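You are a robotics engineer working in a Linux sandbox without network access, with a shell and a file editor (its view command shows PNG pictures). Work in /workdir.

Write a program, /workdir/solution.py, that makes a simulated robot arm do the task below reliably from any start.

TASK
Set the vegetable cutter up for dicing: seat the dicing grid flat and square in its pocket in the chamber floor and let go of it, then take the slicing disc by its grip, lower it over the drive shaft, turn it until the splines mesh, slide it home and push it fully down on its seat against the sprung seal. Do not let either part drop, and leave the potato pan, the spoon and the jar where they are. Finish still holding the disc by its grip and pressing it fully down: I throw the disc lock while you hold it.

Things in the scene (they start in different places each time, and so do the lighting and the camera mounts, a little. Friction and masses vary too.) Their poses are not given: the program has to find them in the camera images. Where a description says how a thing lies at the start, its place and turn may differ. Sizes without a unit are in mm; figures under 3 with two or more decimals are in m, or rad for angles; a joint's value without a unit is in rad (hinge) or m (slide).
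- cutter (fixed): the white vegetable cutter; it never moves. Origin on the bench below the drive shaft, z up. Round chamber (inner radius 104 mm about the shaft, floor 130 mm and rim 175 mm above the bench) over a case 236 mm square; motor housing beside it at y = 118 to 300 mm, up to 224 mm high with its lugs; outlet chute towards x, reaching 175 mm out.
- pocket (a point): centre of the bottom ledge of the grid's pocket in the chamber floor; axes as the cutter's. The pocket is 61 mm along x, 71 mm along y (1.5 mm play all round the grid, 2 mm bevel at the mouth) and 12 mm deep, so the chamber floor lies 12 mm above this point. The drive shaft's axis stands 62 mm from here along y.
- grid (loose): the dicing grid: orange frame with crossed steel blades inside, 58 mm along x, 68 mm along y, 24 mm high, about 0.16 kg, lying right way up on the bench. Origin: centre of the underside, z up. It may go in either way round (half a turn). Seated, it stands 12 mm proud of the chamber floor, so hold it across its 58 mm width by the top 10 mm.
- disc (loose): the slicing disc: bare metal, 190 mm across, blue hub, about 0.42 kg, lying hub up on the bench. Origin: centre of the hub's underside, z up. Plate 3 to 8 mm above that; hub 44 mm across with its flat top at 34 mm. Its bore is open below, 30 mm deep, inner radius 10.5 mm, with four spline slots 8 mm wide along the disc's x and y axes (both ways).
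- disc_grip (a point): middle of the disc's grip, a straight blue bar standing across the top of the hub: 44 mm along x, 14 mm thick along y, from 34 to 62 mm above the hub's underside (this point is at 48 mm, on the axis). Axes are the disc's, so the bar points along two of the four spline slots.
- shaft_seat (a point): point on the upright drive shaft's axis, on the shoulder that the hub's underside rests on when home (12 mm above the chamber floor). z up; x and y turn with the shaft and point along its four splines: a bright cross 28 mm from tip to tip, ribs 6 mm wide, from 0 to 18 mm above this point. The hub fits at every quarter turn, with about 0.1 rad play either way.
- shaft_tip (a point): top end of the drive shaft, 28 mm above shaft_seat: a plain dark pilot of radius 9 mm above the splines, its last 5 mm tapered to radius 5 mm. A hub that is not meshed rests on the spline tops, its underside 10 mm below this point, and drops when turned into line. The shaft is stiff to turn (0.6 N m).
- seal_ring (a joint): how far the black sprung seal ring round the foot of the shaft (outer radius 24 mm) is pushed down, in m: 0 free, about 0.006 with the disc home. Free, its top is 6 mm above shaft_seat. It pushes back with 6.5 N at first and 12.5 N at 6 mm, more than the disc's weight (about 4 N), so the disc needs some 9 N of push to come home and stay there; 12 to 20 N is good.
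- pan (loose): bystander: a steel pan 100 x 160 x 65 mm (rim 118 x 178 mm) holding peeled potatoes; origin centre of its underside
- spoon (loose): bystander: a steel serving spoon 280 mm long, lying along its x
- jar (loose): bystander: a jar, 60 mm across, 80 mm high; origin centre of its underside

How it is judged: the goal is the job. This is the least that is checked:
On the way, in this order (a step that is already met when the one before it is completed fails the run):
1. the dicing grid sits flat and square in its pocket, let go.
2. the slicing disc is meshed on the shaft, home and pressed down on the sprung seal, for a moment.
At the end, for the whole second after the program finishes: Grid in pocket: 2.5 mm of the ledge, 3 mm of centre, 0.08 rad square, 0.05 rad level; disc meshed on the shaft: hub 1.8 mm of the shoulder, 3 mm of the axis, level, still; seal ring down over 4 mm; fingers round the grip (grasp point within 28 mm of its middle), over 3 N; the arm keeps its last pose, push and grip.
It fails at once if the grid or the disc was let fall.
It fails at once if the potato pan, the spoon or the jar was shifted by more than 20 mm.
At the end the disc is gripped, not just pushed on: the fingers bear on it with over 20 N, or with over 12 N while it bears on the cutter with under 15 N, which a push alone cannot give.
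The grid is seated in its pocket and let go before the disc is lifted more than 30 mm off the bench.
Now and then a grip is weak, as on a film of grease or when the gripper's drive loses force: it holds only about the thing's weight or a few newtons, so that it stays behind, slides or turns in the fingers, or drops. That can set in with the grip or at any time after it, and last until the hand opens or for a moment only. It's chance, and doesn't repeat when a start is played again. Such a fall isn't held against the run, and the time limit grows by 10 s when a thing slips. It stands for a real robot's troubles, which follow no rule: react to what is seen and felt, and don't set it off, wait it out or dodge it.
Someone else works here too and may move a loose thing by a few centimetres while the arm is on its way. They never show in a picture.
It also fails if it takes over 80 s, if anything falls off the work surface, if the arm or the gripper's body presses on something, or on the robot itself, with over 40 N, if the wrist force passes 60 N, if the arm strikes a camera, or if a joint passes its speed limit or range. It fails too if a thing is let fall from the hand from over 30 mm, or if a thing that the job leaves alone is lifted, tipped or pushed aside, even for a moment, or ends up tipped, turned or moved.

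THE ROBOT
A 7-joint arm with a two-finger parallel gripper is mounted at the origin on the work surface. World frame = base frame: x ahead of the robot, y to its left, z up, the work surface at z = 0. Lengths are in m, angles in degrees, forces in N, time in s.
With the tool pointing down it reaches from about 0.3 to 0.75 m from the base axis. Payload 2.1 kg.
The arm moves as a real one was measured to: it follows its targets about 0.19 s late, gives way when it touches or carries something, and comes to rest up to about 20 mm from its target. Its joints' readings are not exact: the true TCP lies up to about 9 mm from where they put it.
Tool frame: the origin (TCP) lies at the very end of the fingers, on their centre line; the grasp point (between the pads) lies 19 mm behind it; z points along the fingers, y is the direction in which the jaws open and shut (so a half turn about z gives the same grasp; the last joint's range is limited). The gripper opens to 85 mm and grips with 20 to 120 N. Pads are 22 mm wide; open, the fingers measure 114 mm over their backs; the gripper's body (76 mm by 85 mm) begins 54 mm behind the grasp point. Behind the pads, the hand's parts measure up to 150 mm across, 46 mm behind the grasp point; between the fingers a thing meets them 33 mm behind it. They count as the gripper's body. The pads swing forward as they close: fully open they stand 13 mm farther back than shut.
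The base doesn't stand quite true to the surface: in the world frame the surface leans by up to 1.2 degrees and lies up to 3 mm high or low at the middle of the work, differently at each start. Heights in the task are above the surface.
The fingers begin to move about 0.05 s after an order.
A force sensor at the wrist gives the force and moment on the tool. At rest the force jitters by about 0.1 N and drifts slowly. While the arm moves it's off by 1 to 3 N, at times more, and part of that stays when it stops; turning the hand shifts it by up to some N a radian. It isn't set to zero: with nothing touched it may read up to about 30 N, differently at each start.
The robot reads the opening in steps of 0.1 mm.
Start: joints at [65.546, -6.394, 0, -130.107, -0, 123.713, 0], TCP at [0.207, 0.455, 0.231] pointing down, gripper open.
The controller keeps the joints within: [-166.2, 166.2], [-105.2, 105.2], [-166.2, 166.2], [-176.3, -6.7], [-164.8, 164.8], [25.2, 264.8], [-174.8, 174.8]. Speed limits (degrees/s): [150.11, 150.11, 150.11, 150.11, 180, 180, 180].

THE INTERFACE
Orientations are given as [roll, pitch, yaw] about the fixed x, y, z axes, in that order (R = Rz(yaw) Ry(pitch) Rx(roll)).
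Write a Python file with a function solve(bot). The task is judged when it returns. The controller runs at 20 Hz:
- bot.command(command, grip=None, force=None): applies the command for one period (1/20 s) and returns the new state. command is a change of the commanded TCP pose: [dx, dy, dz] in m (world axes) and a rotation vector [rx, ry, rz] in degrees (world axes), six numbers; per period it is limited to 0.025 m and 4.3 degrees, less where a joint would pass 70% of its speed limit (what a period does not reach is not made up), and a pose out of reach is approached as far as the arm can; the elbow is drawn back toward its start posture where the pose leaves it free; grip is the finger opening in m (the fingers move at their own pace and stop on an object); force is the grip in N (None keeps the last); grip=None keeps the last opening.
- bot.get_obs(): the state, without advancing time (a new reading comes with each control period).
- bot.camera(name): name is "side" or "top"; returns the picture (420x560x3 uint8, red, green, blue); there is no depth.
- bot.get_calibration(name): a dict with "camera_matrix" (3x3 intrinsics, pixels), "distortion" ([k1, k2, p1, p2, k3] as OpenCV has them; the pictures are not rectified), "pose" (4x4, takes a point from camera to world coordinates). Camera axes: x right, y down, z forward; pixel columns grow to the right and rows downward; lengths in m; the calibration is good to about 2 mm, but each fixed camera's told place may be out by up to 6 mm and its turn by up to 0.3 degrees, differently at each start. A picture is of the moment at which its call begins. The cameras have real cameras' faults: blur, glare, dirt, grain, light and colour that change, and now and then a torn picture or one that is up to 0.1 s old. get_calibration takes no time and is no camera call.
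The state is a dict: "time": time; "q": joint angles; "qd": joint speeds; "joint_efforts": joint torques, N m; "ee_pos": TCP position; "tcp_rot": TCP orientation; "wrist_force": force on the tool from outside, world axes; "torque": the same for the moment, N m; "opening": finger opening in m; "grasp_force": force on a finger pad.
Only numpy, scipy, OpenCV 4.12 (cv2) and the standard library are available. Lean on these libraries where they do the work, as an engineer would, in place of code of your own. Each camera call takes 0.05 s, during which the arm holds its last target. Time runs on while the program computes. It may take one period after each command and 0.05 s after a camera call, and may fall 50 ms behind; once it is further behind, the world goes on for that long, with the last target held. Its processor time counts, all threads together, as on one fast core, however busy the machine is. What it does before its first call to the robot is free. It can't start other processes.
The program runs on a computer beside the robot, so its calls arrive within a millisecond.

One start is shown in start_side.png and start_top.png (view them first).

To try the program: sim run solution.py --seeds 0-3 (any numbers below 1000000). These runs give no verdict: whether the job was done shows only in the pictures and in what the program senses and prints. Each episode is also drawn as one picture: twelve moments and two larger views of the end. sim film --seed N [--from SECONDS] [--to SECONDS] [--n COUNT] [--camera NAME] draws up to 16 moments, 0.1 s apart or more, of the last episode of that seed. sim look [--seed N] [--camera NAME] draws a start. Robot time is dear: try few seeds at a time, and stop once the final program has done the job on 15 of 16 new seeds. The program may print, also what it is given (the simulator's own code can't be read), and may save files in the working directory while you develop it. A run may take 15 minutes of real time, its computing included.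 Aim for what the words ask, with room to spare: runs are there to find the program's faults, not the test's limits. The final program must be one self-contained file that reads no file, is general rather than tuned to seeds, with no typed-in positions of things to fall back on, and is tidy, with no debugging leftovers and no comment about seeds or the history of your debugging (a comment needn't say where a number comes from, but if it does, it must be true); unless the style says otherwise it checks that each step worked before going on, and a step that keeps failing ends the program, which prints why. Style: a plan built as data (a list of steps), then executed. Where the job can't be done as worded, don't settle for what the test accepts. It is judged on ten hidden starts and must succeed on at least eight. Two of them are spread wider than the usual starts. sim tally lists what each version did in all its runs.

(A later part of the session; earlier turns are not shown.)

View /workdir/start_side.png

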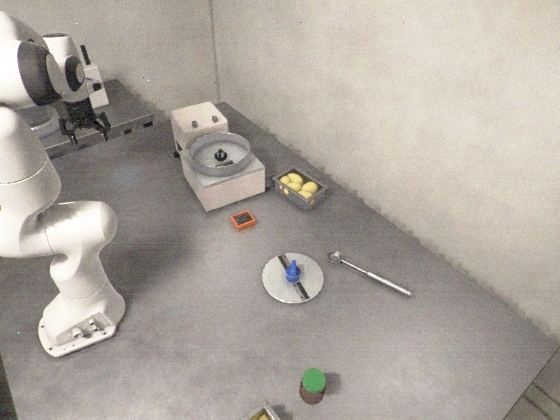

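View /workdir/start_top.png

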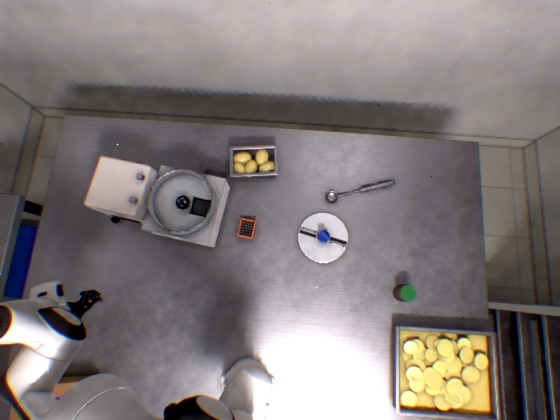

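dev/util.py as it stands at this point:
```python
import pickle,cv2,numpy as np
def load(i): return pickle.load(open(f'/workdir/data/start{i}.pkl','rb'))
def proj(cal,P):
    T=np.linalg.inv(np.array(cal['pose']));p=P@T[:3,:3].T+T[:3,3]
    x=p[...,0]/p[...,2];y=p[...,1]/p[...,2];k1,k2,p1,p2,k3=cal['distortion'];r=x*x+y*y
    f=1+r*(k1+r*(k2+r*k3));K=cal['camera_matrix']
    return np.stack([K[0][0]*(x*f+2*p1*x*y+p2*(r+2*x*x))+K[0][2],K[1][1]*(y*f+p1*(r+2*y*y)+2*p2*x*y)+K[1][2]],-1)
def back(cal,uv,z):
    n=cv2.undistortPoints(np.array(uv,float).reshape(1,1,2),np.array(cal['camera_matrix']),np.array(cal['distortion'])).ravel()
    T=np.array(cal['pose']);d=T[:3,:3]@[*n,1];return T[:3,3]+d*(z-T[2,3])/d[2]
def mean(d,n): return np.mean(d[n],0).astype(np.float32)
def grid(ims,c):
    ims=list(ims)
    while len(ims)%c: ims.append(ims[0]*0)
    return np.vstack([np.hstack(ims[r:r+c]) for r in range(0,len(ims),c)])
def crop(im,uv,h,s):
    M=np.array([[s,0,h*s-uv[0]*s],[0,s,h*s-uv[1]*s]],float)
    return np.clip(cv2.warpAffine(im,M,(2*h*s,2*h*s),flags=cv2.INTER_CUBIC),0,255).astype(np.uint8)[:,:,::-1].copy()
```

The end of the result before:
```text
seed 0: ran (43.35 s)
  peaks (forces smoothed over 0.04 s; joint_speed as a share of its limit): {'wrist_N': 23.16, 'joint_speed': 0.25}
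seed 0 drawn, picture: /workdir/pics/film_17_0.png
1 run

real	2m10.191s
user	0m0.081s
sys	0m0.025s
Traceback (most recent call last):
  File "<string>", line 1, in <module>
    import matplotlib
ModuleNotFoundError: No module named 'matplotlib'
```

```bash
cd /workdir/dev; cat >> util.py <<'E'
COL=[(0,0,220),(0,150,0),(220,0,0),(0,0,0),(200,0,200),(0,160,200)]
def plot(t,panels,path,W=1700,H=230,marks=()):
    out=[]
    for name,Y in panels:
        Y=np.array(Y,float).reshape(len(t),-1);im=np.full((H,W,3),255,np.uint8)
        lo,hi=np.nanmin(Y),np.nanmax(Y);hi+=1e-6
        fx=lambda x:60+(x-t[0])/(t[-1]-t[0])*(W-70);fy=lambda y:H-15-(y-lo)/(hi-lo)*(H-30)
        st=10**np.floor(np.log10((hi-lo)/2));st*=1 if (hi-lo)/st<9 else 2
        for y in np.arange(np.ceil(lo/st)*st,hi,st):
            cv2.line(im,(60,int(fy(y))),(W,int(fy(y))),(220,220,220));cv2.putText(im,'%g'%round(y,4),(2,int(fy(y))+4),0,.4,(0,0,0))
        for x in np.arange(np.ceil(t[0]),t[-1]):
            cv2.line(im,(int(fx(x)),0),(int(fx(x)),H),(230,230,230));cv2.putText(im,'%d'%x,(int(fx(x)),H-2),0,.35,(0,0,0))
        for k in range(Y.shape[1]): cv2.polylines(im,[(np.c_[fx(np.array(t)),fy(Y[:,k])]*16).astype(np.int32)],False,COL[k%6],1,cv2.LINE_AA,4)
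        cv2.putText(im,name,(70,14),0,.5,(0,0,0));out.append(im)
    cv2.imwrite(path,np.vstack(out))
E
python3 - <<'E'
from util import *
from scipy.spatial.transform import Rotation as R
L,imgs=pickle.load(open('../data/exp1.pkl','rb'))
A=lambda k:np.array([l[k] for l in L]);t=A('time')
re=np.degrees((R.from_euler('xyz',A('tcp_rot'),degrees=True)*R.from_matrix(A('cmdR')).inv()).as_rotvec())
plot(t,[('err mm',np.clip((A('ee_pos')-A('cmd'))*1e3,-30,40)),('pos',np.clip((A('ee_pos')-[.45,-.15,.12])*1e3,-20,30)),('z',np.clip(np.c_[A('ee_pos')[:,2],A('cmd')[:,2]]*1e3,-50,50)),('rot err',np.clip(re,-4,4)),('F',A('wrist_force')-A('wrist_force')[0]),('T',A('torque')-A('torque')[0])],'/tmp/a.png')
ims=[]
for k in('pocket','grid','free'):
    for n in('top','side'):
        ims.append(crop(imgs[k][n],proj(load(0)['cal'][n],imgs[k]['obs']['ee_pos']),70,4))
cv2.imwrite('/tmp/b.png',grid(ims,3))
E
```

View /tmp/a.png

View /tmp/b.png

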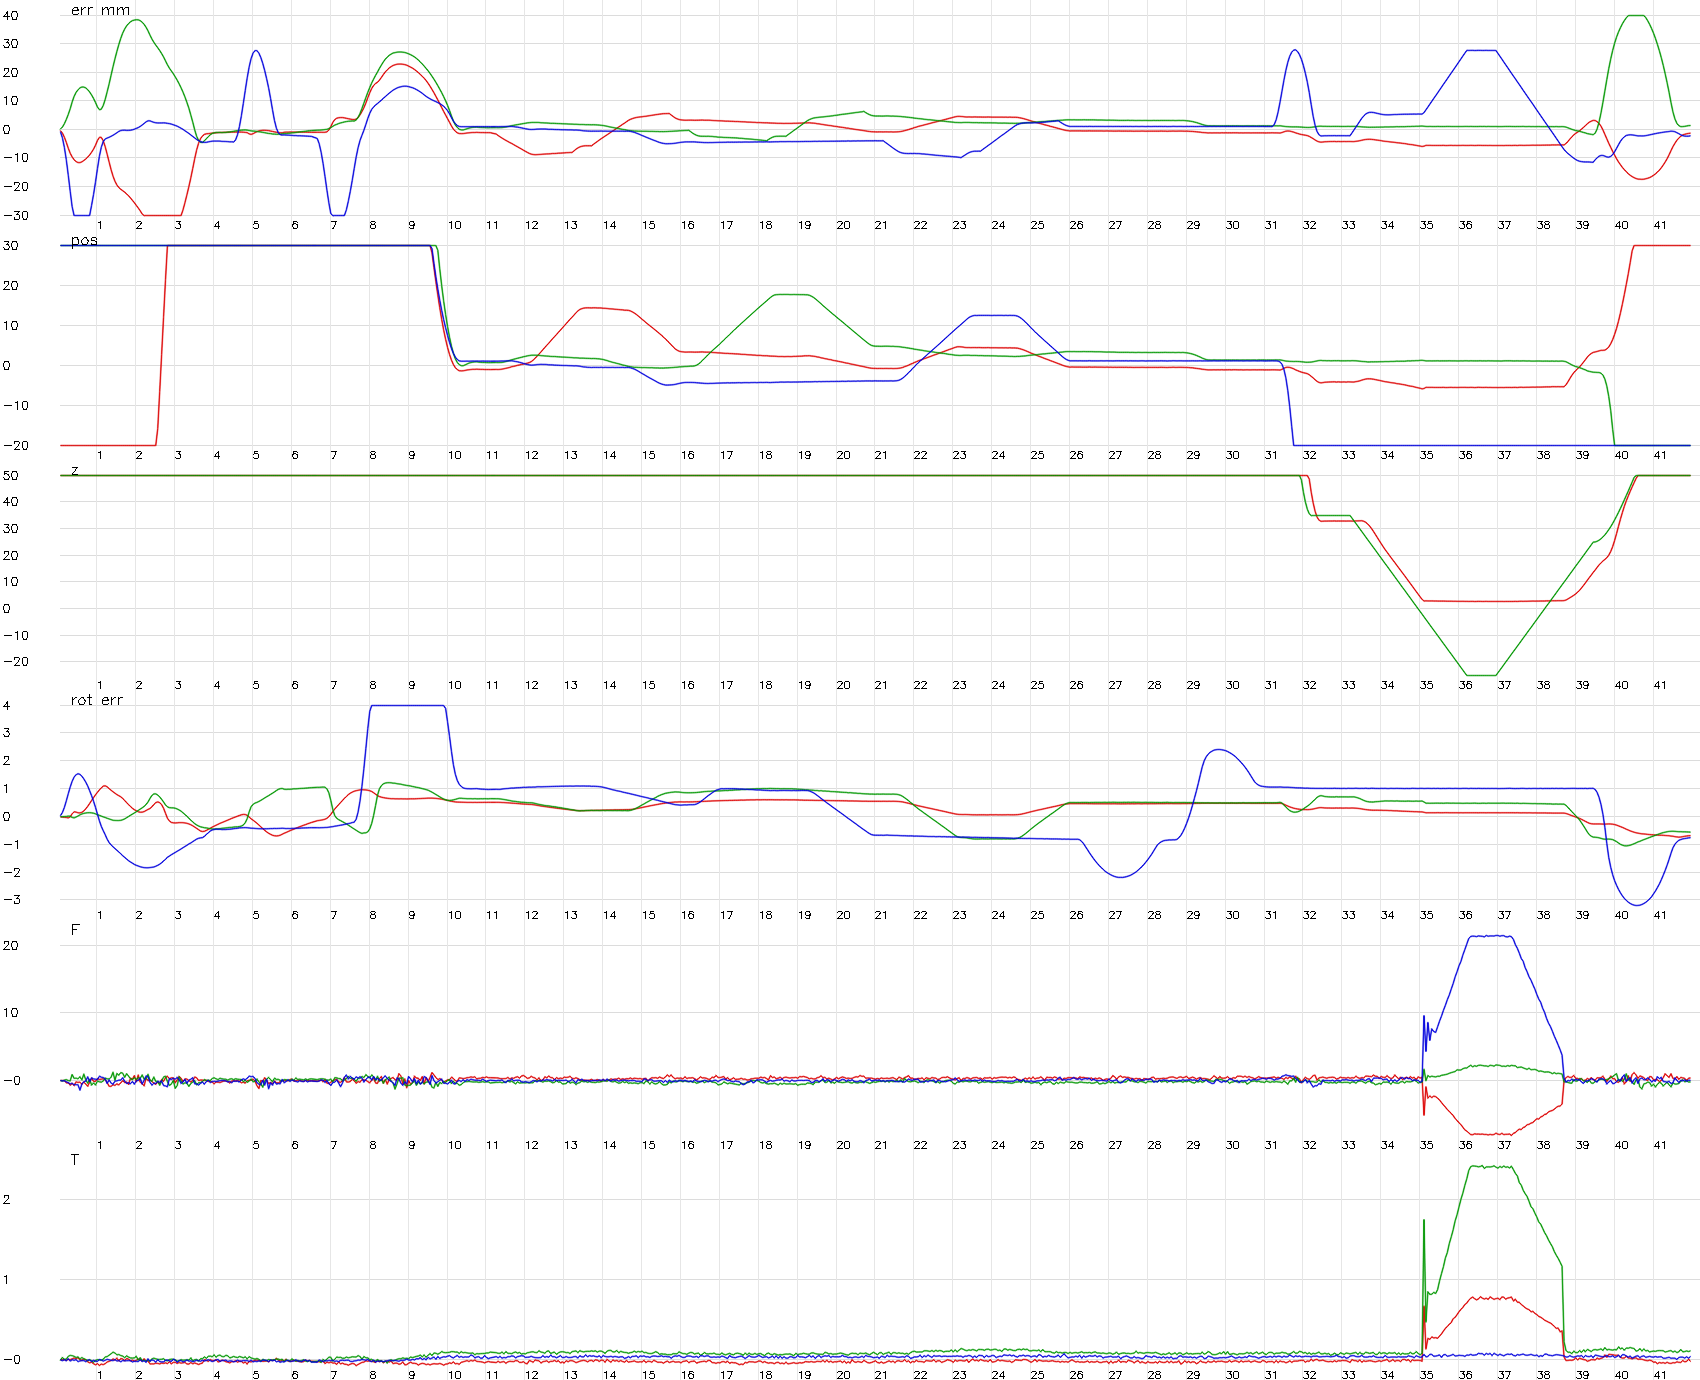

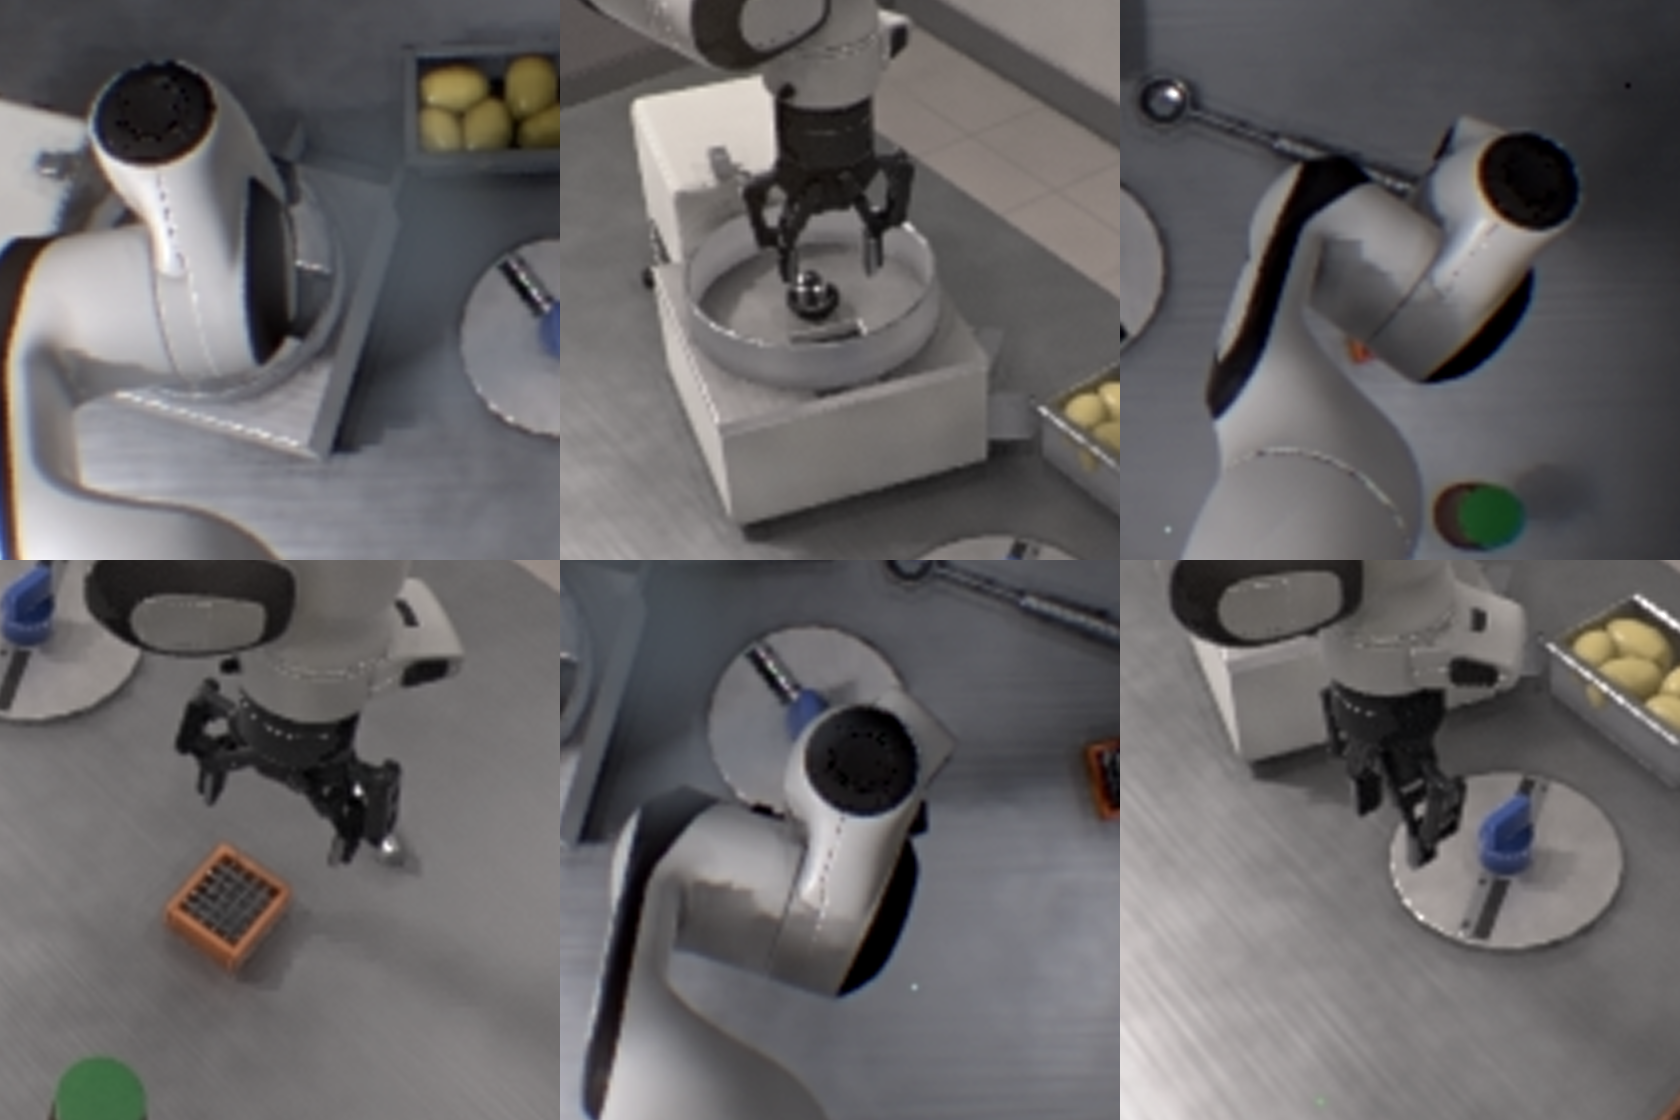

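```bash
cd /workdir/dev; cat > vis.py <<'E'
from dataclasses import dataclass

import cv2
import numpy as np
from scipy.optimize import least_squares
from scipy.spatial.transform import Rotation

MM = 1e-3
D = dict(case=118., case_top=130., case_low=12., plate=4., wall=108., hx=90., hy0=118., hy1=300., htop=210., slot=25., s0=0.,s1=10., frame=5., ring=24., px=31.5, py=27.)


def pose(xyz, rotvec=(0, 0, 0)):
    T = np.eye(4)
    T[:3, :3] = cv2.Rodrigues(np.array(rotvec, float))[0]
    T[:3, 3] = xyz
    return T


def shifted(T, v):
    """T moved by v[:3] and turned about its own origin by v[3:], in world axes."""
    out = pose(T[:3, 3] + v[:3], v[3:])
    out[:3, :3] = out[:3, :3] @ T[:3, :3]
    return out


def apply(T, points):
    return points @ T[:3, :3].T + T[:3, 3]


def yaw_of(T):
    return np.arctan2(T[1, 0], T[0, 0])


def box(x, y, z, turn=0.0):
    corners = np.array([[a, b, c] for a in x for b in y for c in z], float) * MM
    return apply(pose([0, 0, 0], [0, 0, turn]), corners)


def cylinder(radius, z, sides=48):
    a = np.linspace(0, 2 * np.pi, sides, endpoint=False)
    return np.array([[radius * np.cos(t), radius * np.sin(t), h] for h in z for t in a]) * MM


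@dataclass
class Shape:
    """A convex piece of a model; its outline shows as an edge of the given kind."""
    corners: np.ndarray
    edge: str = None
    behind: tuple = ()
    within: tuple = ()


def models():
    c=D['case']
    CUTTER = {
        'case': Shape(box((-c, c), (-c, c), (D['case_low'], 130)), 'any', ('wall', 'housing', 'chute')),
        'deck': Shape(box((-c, c), (-c, c), (D['case_top'],)), 'any', ('wall', 'housing')),
        'wall': Shape(cylinder(D['wall'], (130, 175)), 'any'),
        'rim': Shape(cylinder(D.get('rim',104), (175,)), 'any'),
        'floor': Shape(cylinder(104, (130,)), 'any', ('shaft','pocket'), ('rim',)),
        'housing': Shape(box((-D['hx'], D['hx']), (D['hy0'], D['hy1']), (20, D['htop']))),
        'lid': Shape(box((-D['hx'], D['hx']), (D['hy0'], D['hy1']), (D['htop'],)), 'any'),
        'chute': Shape(box((118, 175), (-110, -15), (0, 90))),
        'ring': Shape(cylinder(D['ring'], (D.get('ring0',130), 148), 24), 'dark', ('shaft',)),
        'shaft': Shape(cylinder(12, (148, 172), 12)),
        'pocket': Shape(box((-D['px'], D['px']), (-98.5, -D['py']), (130,)), 'dark', ('ring',), ('rim',)),
    }
    f=D['frame']
    GRID = {
        'frame': Shape(box((-29, 29), (-34, 34), (0, 24)), 'orange'),
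        'window': Shape(box((f-29, 29-f), (f-34, 34-f), (24,)), 'not orange'),
    }
    s=np.radians(D['slot'])
    DISC = {
        'plate': Shape(cylinder(95, (8,)), 'any', ('hub','bar')),
        'hub': Shape(cylinder(22, (8, 34), 24), 'blue', ('bar',)),
        'bar': Shape(box((-22, 22), (-7, 7), (34, 62)), 'blue', ('hub',)),
        'slot': Shape(box((28, 90), (D['s0'], D['s1']), (8,), s), 'dark', ('hub', 'bar')),
        'slot2': Shape(box((28, 90), (D['s0'], D['s1']), (8,), s + np.pi), 'dark', ('hub', 'bar')),
    }
    return CUTTER,GRID,DISC

EDGE_KINDS = {'any': (0, 0), 'dark': (0, -1), 'orange': (1, 1), 'not orange': (1, -1), 'blue': (2, 1)}


class Camera:
    def __init__(self, calibration):
        self.K = np.array(calibration['camera_matrix'], float)
        self.dist = np.array(calibration['distortion'], float)
        self.pose = np.array(calibration['pose'], float)

    def project(self, points, correction=None):
        T = self.pose if correction is None else shifted(self.pose, correction)
        p = (points - T[:3, 3]) @ T[:3, :3]
        x, y = p[..., 0] / p[..., 2], p[..., 1] / p[..., 2]
        k1, k2, p1, p2, k3 = self.dist
        r = np.minimum(x * x + y * y, 1.5)
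        f = 1 + r * (k1 + r * (k2 + r * k3))
        u = x * f + 2 * p1 * x * y + p2 * (r + 2 * x * x)
        v = y * f + 2 * p2 * x * y + p1 * (r + 2 * y * y)
        return np.stack([u, v], -1) * self.K.diagonal()[:2] + self.K[:2, 2]


def sample(image, uv):
    return cv2.remap(image, uv.astype(np.float32), None, cv2.INTER_LINEAR, borderMode=cv2.BORDER_REPLICATE)


def inside(polygon, uv, margin):
    """Which points lie in a convex polygon grown by margin pixels."""
    along = np.roll(polygon, -1, 0) - polygon
    outward = along[:, ::-1] * [1, -1] / (np.linalg.norm(along, axis=1, keepdims=True) + 1e-9)
    return (uv @ outward.T - (polygon * outward).sum(1)).max(1) < margin


class View:
    def __init__(self, camera, frames, screens=()):
        self.camera = camera
        rgb = np.mean(frames,0).astype(np.float32) if len(frames)!=3 else np.median(frames, 0).astype(np.float32)
        self.rgb=rgb
        middle = rgb[100:340:4, 120:440:4].reshape(-1, 3)
        middle = middle[middle.max(1) < 245]
        tint = np.median(middle / (middle.mean(1, keepdims=True) + 1), 0)
        r, g, b = cv2.split(rgb / tint.astype(np.float32))
        self.layers = cv2.GaussianBlur(cv2.merge([50 * np.log(0.25*r+0.5*g+0.25*b + 40), 0.5*(r - g), 0.5*(b - r)]), (0, 0), 0.5)
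        self.screens = [cv2.convexHull(camera.project(s).astype(np.float32))[:, 0] for s in screens]

    def outline(self, model, T):
        """Points of the model's edges that this view can show, with their normals and kinds."""
        hulls = {}
        for name, shape in model.items():
            uv = self.camera.project(apply(T, shape.corners))
            order = cv2.convexHull(uv.astype(np.float32), returnPoints=False)[:, 0]
            hulls[name] = shape.corners[order], uv[order]
        parts = []
        for name, shape in model.items():
            if not shape.edge:
                continue
            corners, polygon = hulls[name]
            along = np.roll(polygon, -1, 0) - polygon
            length = np.linalg.norm(along, axis=1) + 1e-9
            ends = np.cumsum(length)
            s = np.arange(0.7, ends[-1], 1.5)
            i = np.searchsorted(ends, s)
            share = (1 - (ends[i] - s) / length[i])[:, None]
            uv = polygon[i] + share * along[i]
            points = corners[i] + share * (np.roll(corners, -1, 0) - corners)[i]
            normals = along[i, ::-1] * [1, -1] / length[i, None]
            seen = (uv > 4).all(1) & (uv < np.array(self.layers.shape[1::-1]) - 5).all(1)
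            for cover in [hulls[k][1] for k in shape.behind] + self.screens:
                seen &= ~inside(cover, uv, 1.0)
            for k in shape.within:
                seen &= inside(hulls[k][1], uv, -2.0)
            parts.append(np.c_[points, normals, np.tile(EDGE_KINDS[shape.edge], (len(s), 1)), np.full(len(s),list(model).index(name))][seen])
        parts = np.vstack(parts)
        self.ids=parts[:,7].astype(int)
        return parts[:, :3], parts[:, 3:5], parts[:, 5:7].astype(int)

    def contrast(self, uv, normals, kinds):
        """Strength of the expected edge at pixels uv, of shape (points, trials, 2)."""
        half = 0.6 * normals[:, None]
        step = sample(self.layers, uv - half) - sample(self.layers, uv + half)
        step = step[np.arange(len(uv)), :, kinds[:, 0]]
        return np.where(kinds[:, 1:] == 0, np.abs(step), np.maximum(step * kinds[:, 1:], 0))

    def search(self, model, T, reach):
        """The best match of the model within reach pixels of T: score and pixel shift."""
        points, normals, kinds = self.outline(model, T)
        if len(points) < 10:
            return 0.0, np.zeros(2)
        shifts = np.mgrid[-reach:reach + 1, -reach:reach + 1].reshape(2, -1).T
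        strength = self.contrast(self.camera.project(apply(T, points))[:, None] + shifts, normals, kinds)
        score = (strength / (strength + 5)).mean(0)
        return score.max(), shifts[score.argmax()]

    def match(self, model, T, reach, shift=0):
        """Pairs the model's edge points with the picture's edges near them."""
        points, normals, kinds = self.outline(model, T)
        if len(points) < 10:
            return points, normals, np.zeros(len(points)), np.zeros(len(points))
        s = np.arange(-reach, reach + 0.01, 0.25)
        uv = self.camera.project(apply(T, points)) + shift
        strength = self.contrast(uv[:, None] + s[:, None] * normals[:, None], normals, kinds)
        strength = cv2.GaussianBlur(strength, (7, 3), 1.2, sigmaY=0.8)
        peak = np.zeros_like(strength)
        peak[:, 1:-1] = strength[:, 1:-1] * ((strength[:, 1:-1] >= strength[:, 2:]) & (strength[:, 1:-1] > strength[:, :-2]))
        best = (peak * np.exp(-0.5 * (s / (0.6 * reach)) ** 2)).argmax(1)
        height = peak[np.arange(len(uv)), best]
        return points, normals, (uv * normals).sum(1) + s[best], height**2 / (height**2 + 16)


def refine(model, T, views, spread, shifts=None, camera_spread=None):
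    """Fits the model's pose to the views; spread is the prior's width on its six freedoms."""
    free = np.flatnonzero(spread)
    scale = np.r_[np.array(spread)[free], np.tile(camera_spread, len(views)) if camera_spread else []]
    told = [view.camera.pose for view in views]

    def unpack(x):
        v, x = np.zeros(6), x * scale
        v[free] = x[:len(free)]
        for view, start, fix in zip(views, told, x[len(free):].reshape(-1, 6)):
            view.camera.pose = shifted(start, fix)
        return shifted(T, v)

    def misses(x):
        fitted = unpack(x)
        return [(view.camera.project(apply(fitted, p)) * n).sum(1) - at for view, (p, n, at, _) in zip(views, pairs)]

    x = np.zeros(len(scale))
    for reach, softness in ((3, 1.0), (2, 0.6), (1.5, 0.4), (1.5, 0.4)):
        pairs = [view.match(model, unpack(x), reach, shifts[i] if shifts and reach == 3 else 0) for i, view in enumerate(views)]
        weights = np.concatenate([p[3] for p in pairs])
        def residuals(x):
            e = np.concatenate(misses(x))
            return np.r_[np.sqrt(weights) * e / (1 + (e / softness) ** 2) ** 0.25, x*0.7]
        x = least_squares(residuals, x, max_nfev=6, xtol=1e-3, ftol=1e-3).x
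    support = [(p[3] * np.exp(-(e / 0.7) ** 2)).sum() / max(len(e), 10) for p, e in zip(pairs, misses(x))]
    return unpack(x), support


def plan_view(view, bench, height, step=0.004):
    x, y = np.mgrid[0.15:0.9:step, -0.7:0.7:step]
    points = apply(bench, np.stack([x, y, np.full_like(x, height)], -1))
    return sample(view.layers, view.camera.project(points)), points


def peaks(score, points, count):
    radius = np.hypot(points[..., 0], points[..., 1])
    tops = (score == cv2.dilate(score, np.ones((15, 15)))) & (radius > 0.25) & (radius < 0.85)
    return points[tops][np.argsort(-score[tops])[:count]]


def find_cutter(top, side, CUTTER):
    layers, points = plan_view(top, np.eye(4), 0.145)
    grey = layers[..., 0]
    ring = cv2.morphologyEx(cv2.GaussianBlur(grey, (0, 0), 1.5), cv2.MORPH_BLACKHAT, cv2.getStructuringElement(cv2.MORPH_ELLIPSE, (19, 19)))
    spots = peaks(cv2.GaussianBlur(ring, (0, 0), 3), points, 8)
    layers, points = plan_view(top, np.eye(4), 0.175)
    g = cv2.GaussianBlur(layers[...,0],(0,0),0.7)
    gx, gy = cv2.Sobel(g, -1, 0, 1) / 8, cv2.Sobel(g, -1, 1, 0) / 8
    m = gx*gx+gy*gy+4
    a, b = np.mgrid[-30:31, -30:31].astype(np.float32)
    r = np.hypot(a, b)+1e-6
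    band = np.exp(-0.5 * ((r - 26.5) / 1.0) ** 2); band/=band.sum()
    rim = cv2.filter2D((gx*gx-gy*gy)/m, -1, band*(a*a-b*b)/r**2) + cv2.filter2D(2*gx*gy/m, -1, band*2*a*b/r**2)
    spots = peaks(rim, points, 4)
    trials = []
    for spot in spots:
        for yaw in np.radians(np.arange(0, 360, 4)):
            T = pose([*spot[:2], 0], [0, 0, yaw])
            trials.append((*top.search(CUTTER, T, 2), T))
    score, shift, T = max(trials, key=lambda t: t[0])
    T, _ = refine(CUTTER, T, [top], [.02, .02, 0, 0, 0, .1], [shift])
    s2, shift = side.search(CUTTER, T, 7)
    T, support = refine(CUTTER, T, [top, side], [.05, .05, .004, .01, .01, .1], [0, shift], [.003] * 3 + [.0025] * 3)
    return T, support, score, s2, shift
E
cat >> util.py <<'E'
def overlay(view,items,centre,h,s):
    c=view.camera.project(np.array(centre));im=crop(view.rgb,c,h,s)
    from vis import apply
    for model,T in items:
        p,n,k=view.outline(model,T)
        for uv in view.camera.project(apply(T,p)):
            cv2.circle(im,tuple(np.round(((uv-c)*s+h*s)*16).astype(int)),14,(0,255,0),-1,cv2.LINE_AA,4)
    return im
E
cat > t1.py <<'E'
from util import *
import vis,time
from vis import *
np.set_printoptions(precision=2,suppress=True,linewidth=150)
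C,G,DI=models();ims=[];out={}
for i in range(16):
    d=load(i);top,side=[View(Camera(d['cal'][n]),d[n][:4]) for n in('top','side')]
    t=time.process_time();T,sup,s1,s2,sh=find_cutter(top,side,C)
    print(i,T[:3,3]*1e3,np.degrees([T[0,2],T[1,2],yaw_of(T)]),np.array(sup),round(s1,2),round(s2,2),sh,round(time.process_time()-t,2))
    out[i]=T,top.camera.pose,side.camera.pose
    if i in(0,3,8,11,14,7): ims+=[overlay(v,[(C,T)],T[:3,3]+[0,.05,.13],75,3) for v in(top,side)]
cv2.imwrite('/tmp/a.png',grid(ims,4));pickle.dump(out,open('/tmp/fit.pkl','wb'))
E
OMP_NUM_THREADS=1 python3 t1.py
```

View /tmp/a.png

```text
0 [602.16 171.87  -3.38] [ -0.17  -0.12 -16.17] [0.37 0.4 ] 0.48 0.5 [-2  1] 4.91
1 [659.45 252.95   3.01] [-0.02  0.43 13.97] [0.26 0.39] 0.42 0.45 [1 1] 4.72
2 [462.51 184.62  -1.64] [0.21 0.08 4.35] [0.4  0.44] 0.53 0.5 [-1  0] 4.77
3 [521.15 293.    -9.54] [-0.67  0.84  0.36] [0.33 0.43] 0.4 0.47 [0 1] 5.06
4 [531.02 265.08  -1.8 ] [  0.43   0.26 -14.5 ] [0.32 0.44] 0.35 0.43 [-2 -5] 4.58
5 [534.51 284.15  -2.78] [-0.03 -0.56 -7.67] [0.38 0.38] 0.43 0.46 [-1 -2] 4.85
6 [560.8  218.     4.32] [-0.08  0.02 -4.53] [0.31 0.39] 0.46 0.44 [-1 -5] 4.88
7 [557.05 328.46  -2.73] [ 0.29 -0.49 -9.95] [0.39 0.38] 0.48 0.46 [-2 -2] 4.85
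8 [470.07 207.84  -0.27] [-0.4   0.38  8.23] [0.36 0.31] 0.48 0.41 [0 2] 5.06
9 [631.91 273.19  -0.95] [-0.54  0.47  7.54] [0.23 0.39] 0.35 0.41 [-7  0] 4.72
10 [673.87 111.13  -2.52] [ 0.19 -0.83  9.82] [0.32 0.39] 0.42 0.4 [ 1 -5] 4.77
11 [519.27 146.75  -0.52] [ -0.48   0.25 -15.39] [0.24 0.34] 0.31 0.4 [ 2 -1] 4.96
12 [612.56 151.21  -4.97] [ -0.57   0.15 -11.6 ] [0.32 0.37] 0.44 0.41 [-4 -2] 4.99
13 [606.65 209.72  -1.67] [ 0.53 -0.58 -8.8 ] [0.47 0.43] 0.52 0.47 [-2  1] 4.64
14 [598.63 230.12  -8.93] [-1.04  0.68 10.67] [0.45 0.42] 0.53 0.42 [1 2] 4.6
15 [515.14 204.75  -8.49] [ -0.16  -0.07 -15.57] [0.47 0.37] 0.55 0.44 [0 0] 5.03
```

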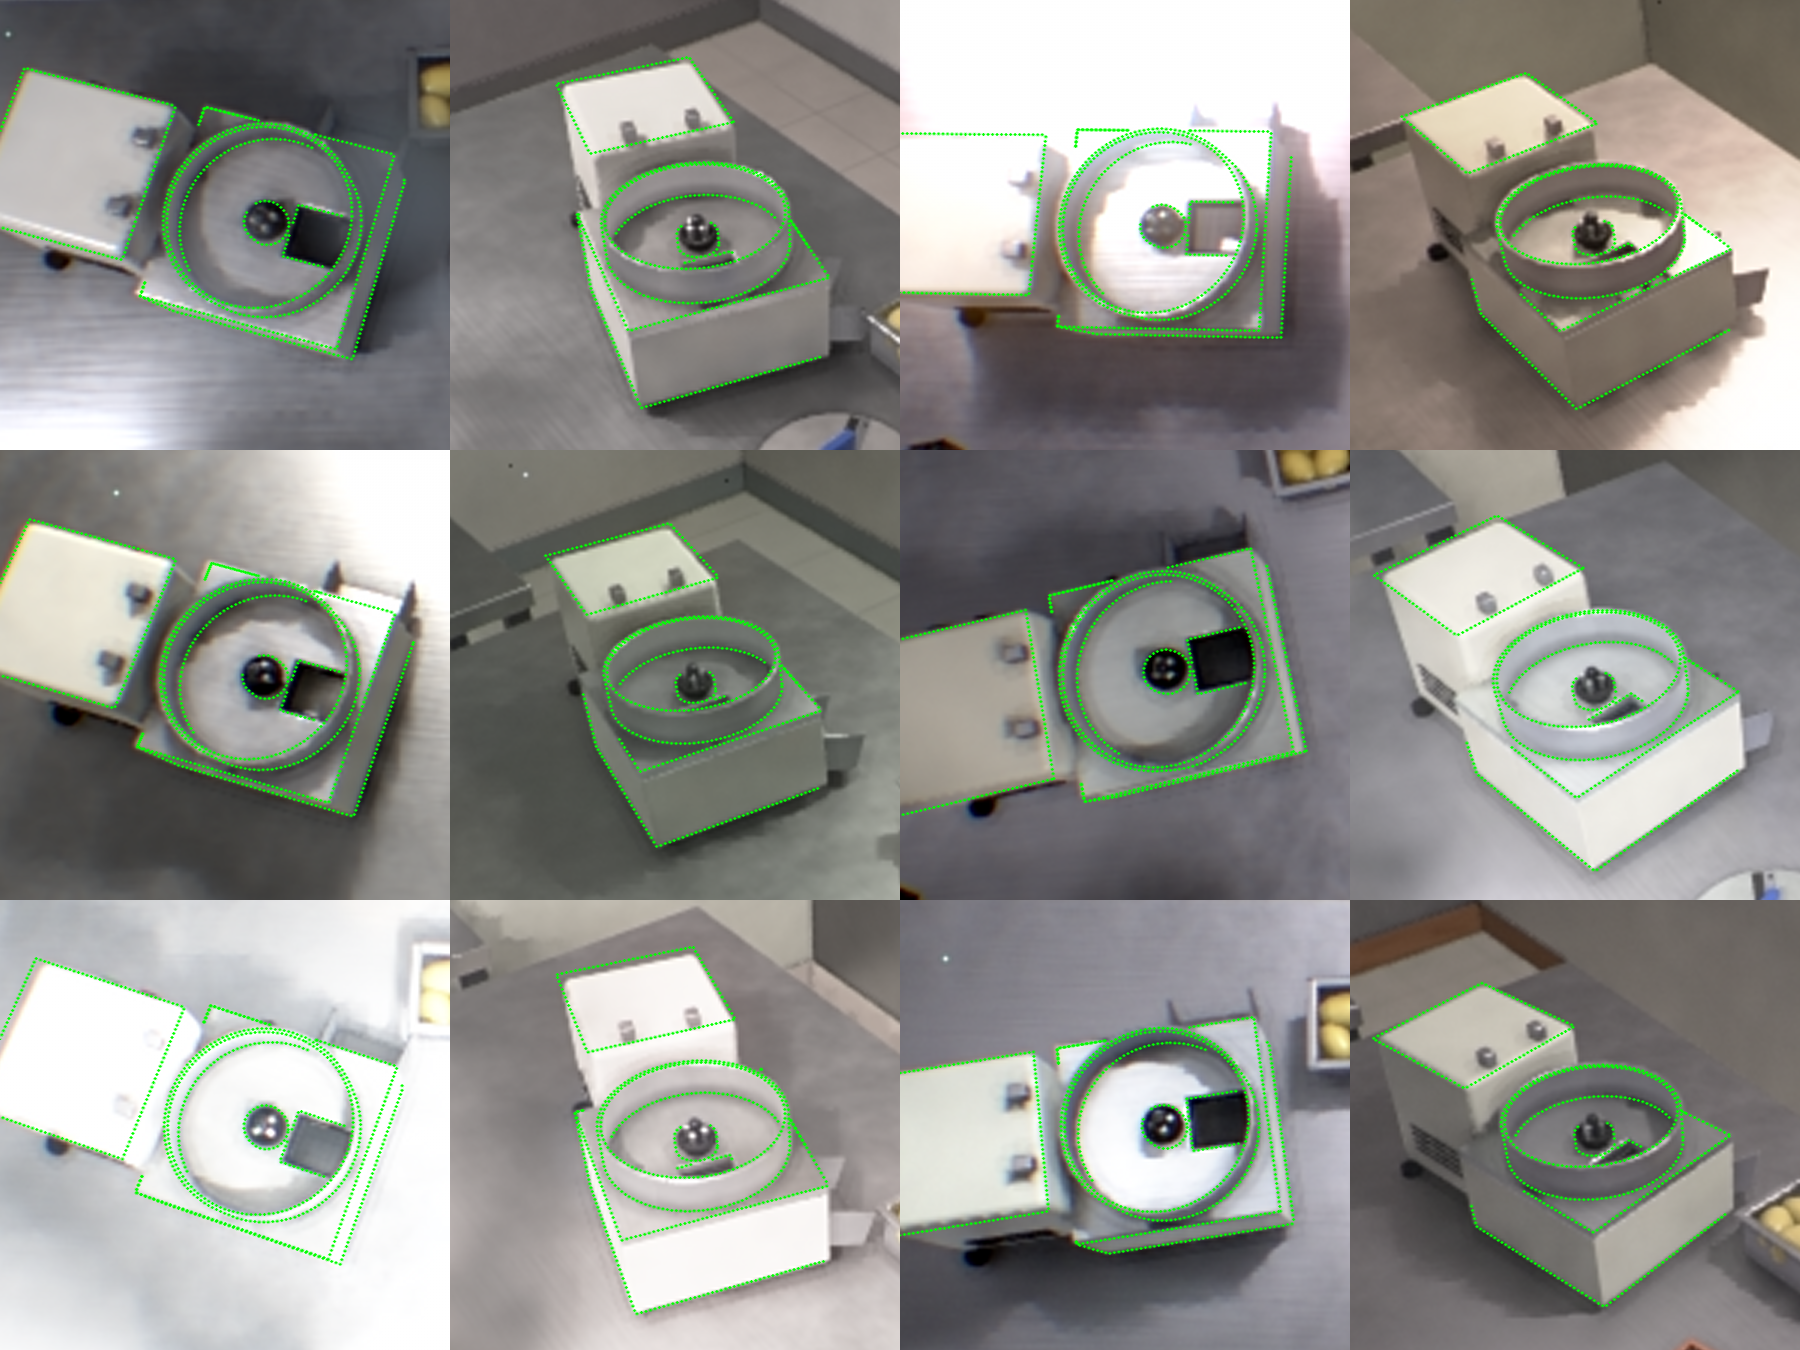

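```bash
cd /workdir/dev; cat > t2.py <<'E'
from util import *
from vis import *
fit=pickle.load(open('/tmp/fit.pkl','rb'))
def avg(cam,f,ur,vr,s=3):
    u,v=np.meshgrid(np.arange(*ur,1/s),np.arange(vr[1],vr[0],-1/s));P=np.stack(np.broadcast_arrays(*f(u,v)),-1)*1e-3;acc=0
    for i in range(16):
        d=load(i);c=Camera(d['cal'][cam]);c.pose=fit[i][1 if cam=='top' else 2]
        im=cv2.remap(mean(d,cam)[...,1],c.project(apply(fit[i][0],P)).astype(np.float32),None,cv2.INTER_CUBIC);acc=acc+(im-im.mean())/im.std()
    im=cv2.cvtColor(cv2.normalize(acc,None,0,255,cv2.NORM_MINMAX).astype(np.uint8),8)
    for x in range(-400,400,10):
        X=int((x-ur[0])*s);Y=int((vr[1]-x)*s);l=14 if x%50==0 else 6
        cv2.line(im,(X,0),(X,l),(0,0,255));cv2.line(im,(0,Y),(l,Y),(0,0,255))
        if x%50==0: cv2.putText(im,str(x),(X,26),0,.4,(0,0,255));cv2.putText(im,str(x),(16,Y+4),0,.4,(0,0,255))
    return cv2.resize(im,(840,660)) if im.shape[:2]!=(660,840) else im
cv2.imwrite('/tmp/a.png',grid([avg('top',lambda u,v:(u,v,130),(-140,140),(-140,80)),avg('side',lambda u,v:(u,-118,v),(-140,140),(-10,210)),
 avg('side',lambda u,v:(u,v,130),(-140,140),(-140,80)),avg('top',lambda u,v:(u,v,210),(-140,140),(100,320))],2))
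E
python3 t2.py
```

View /tmp/a.png

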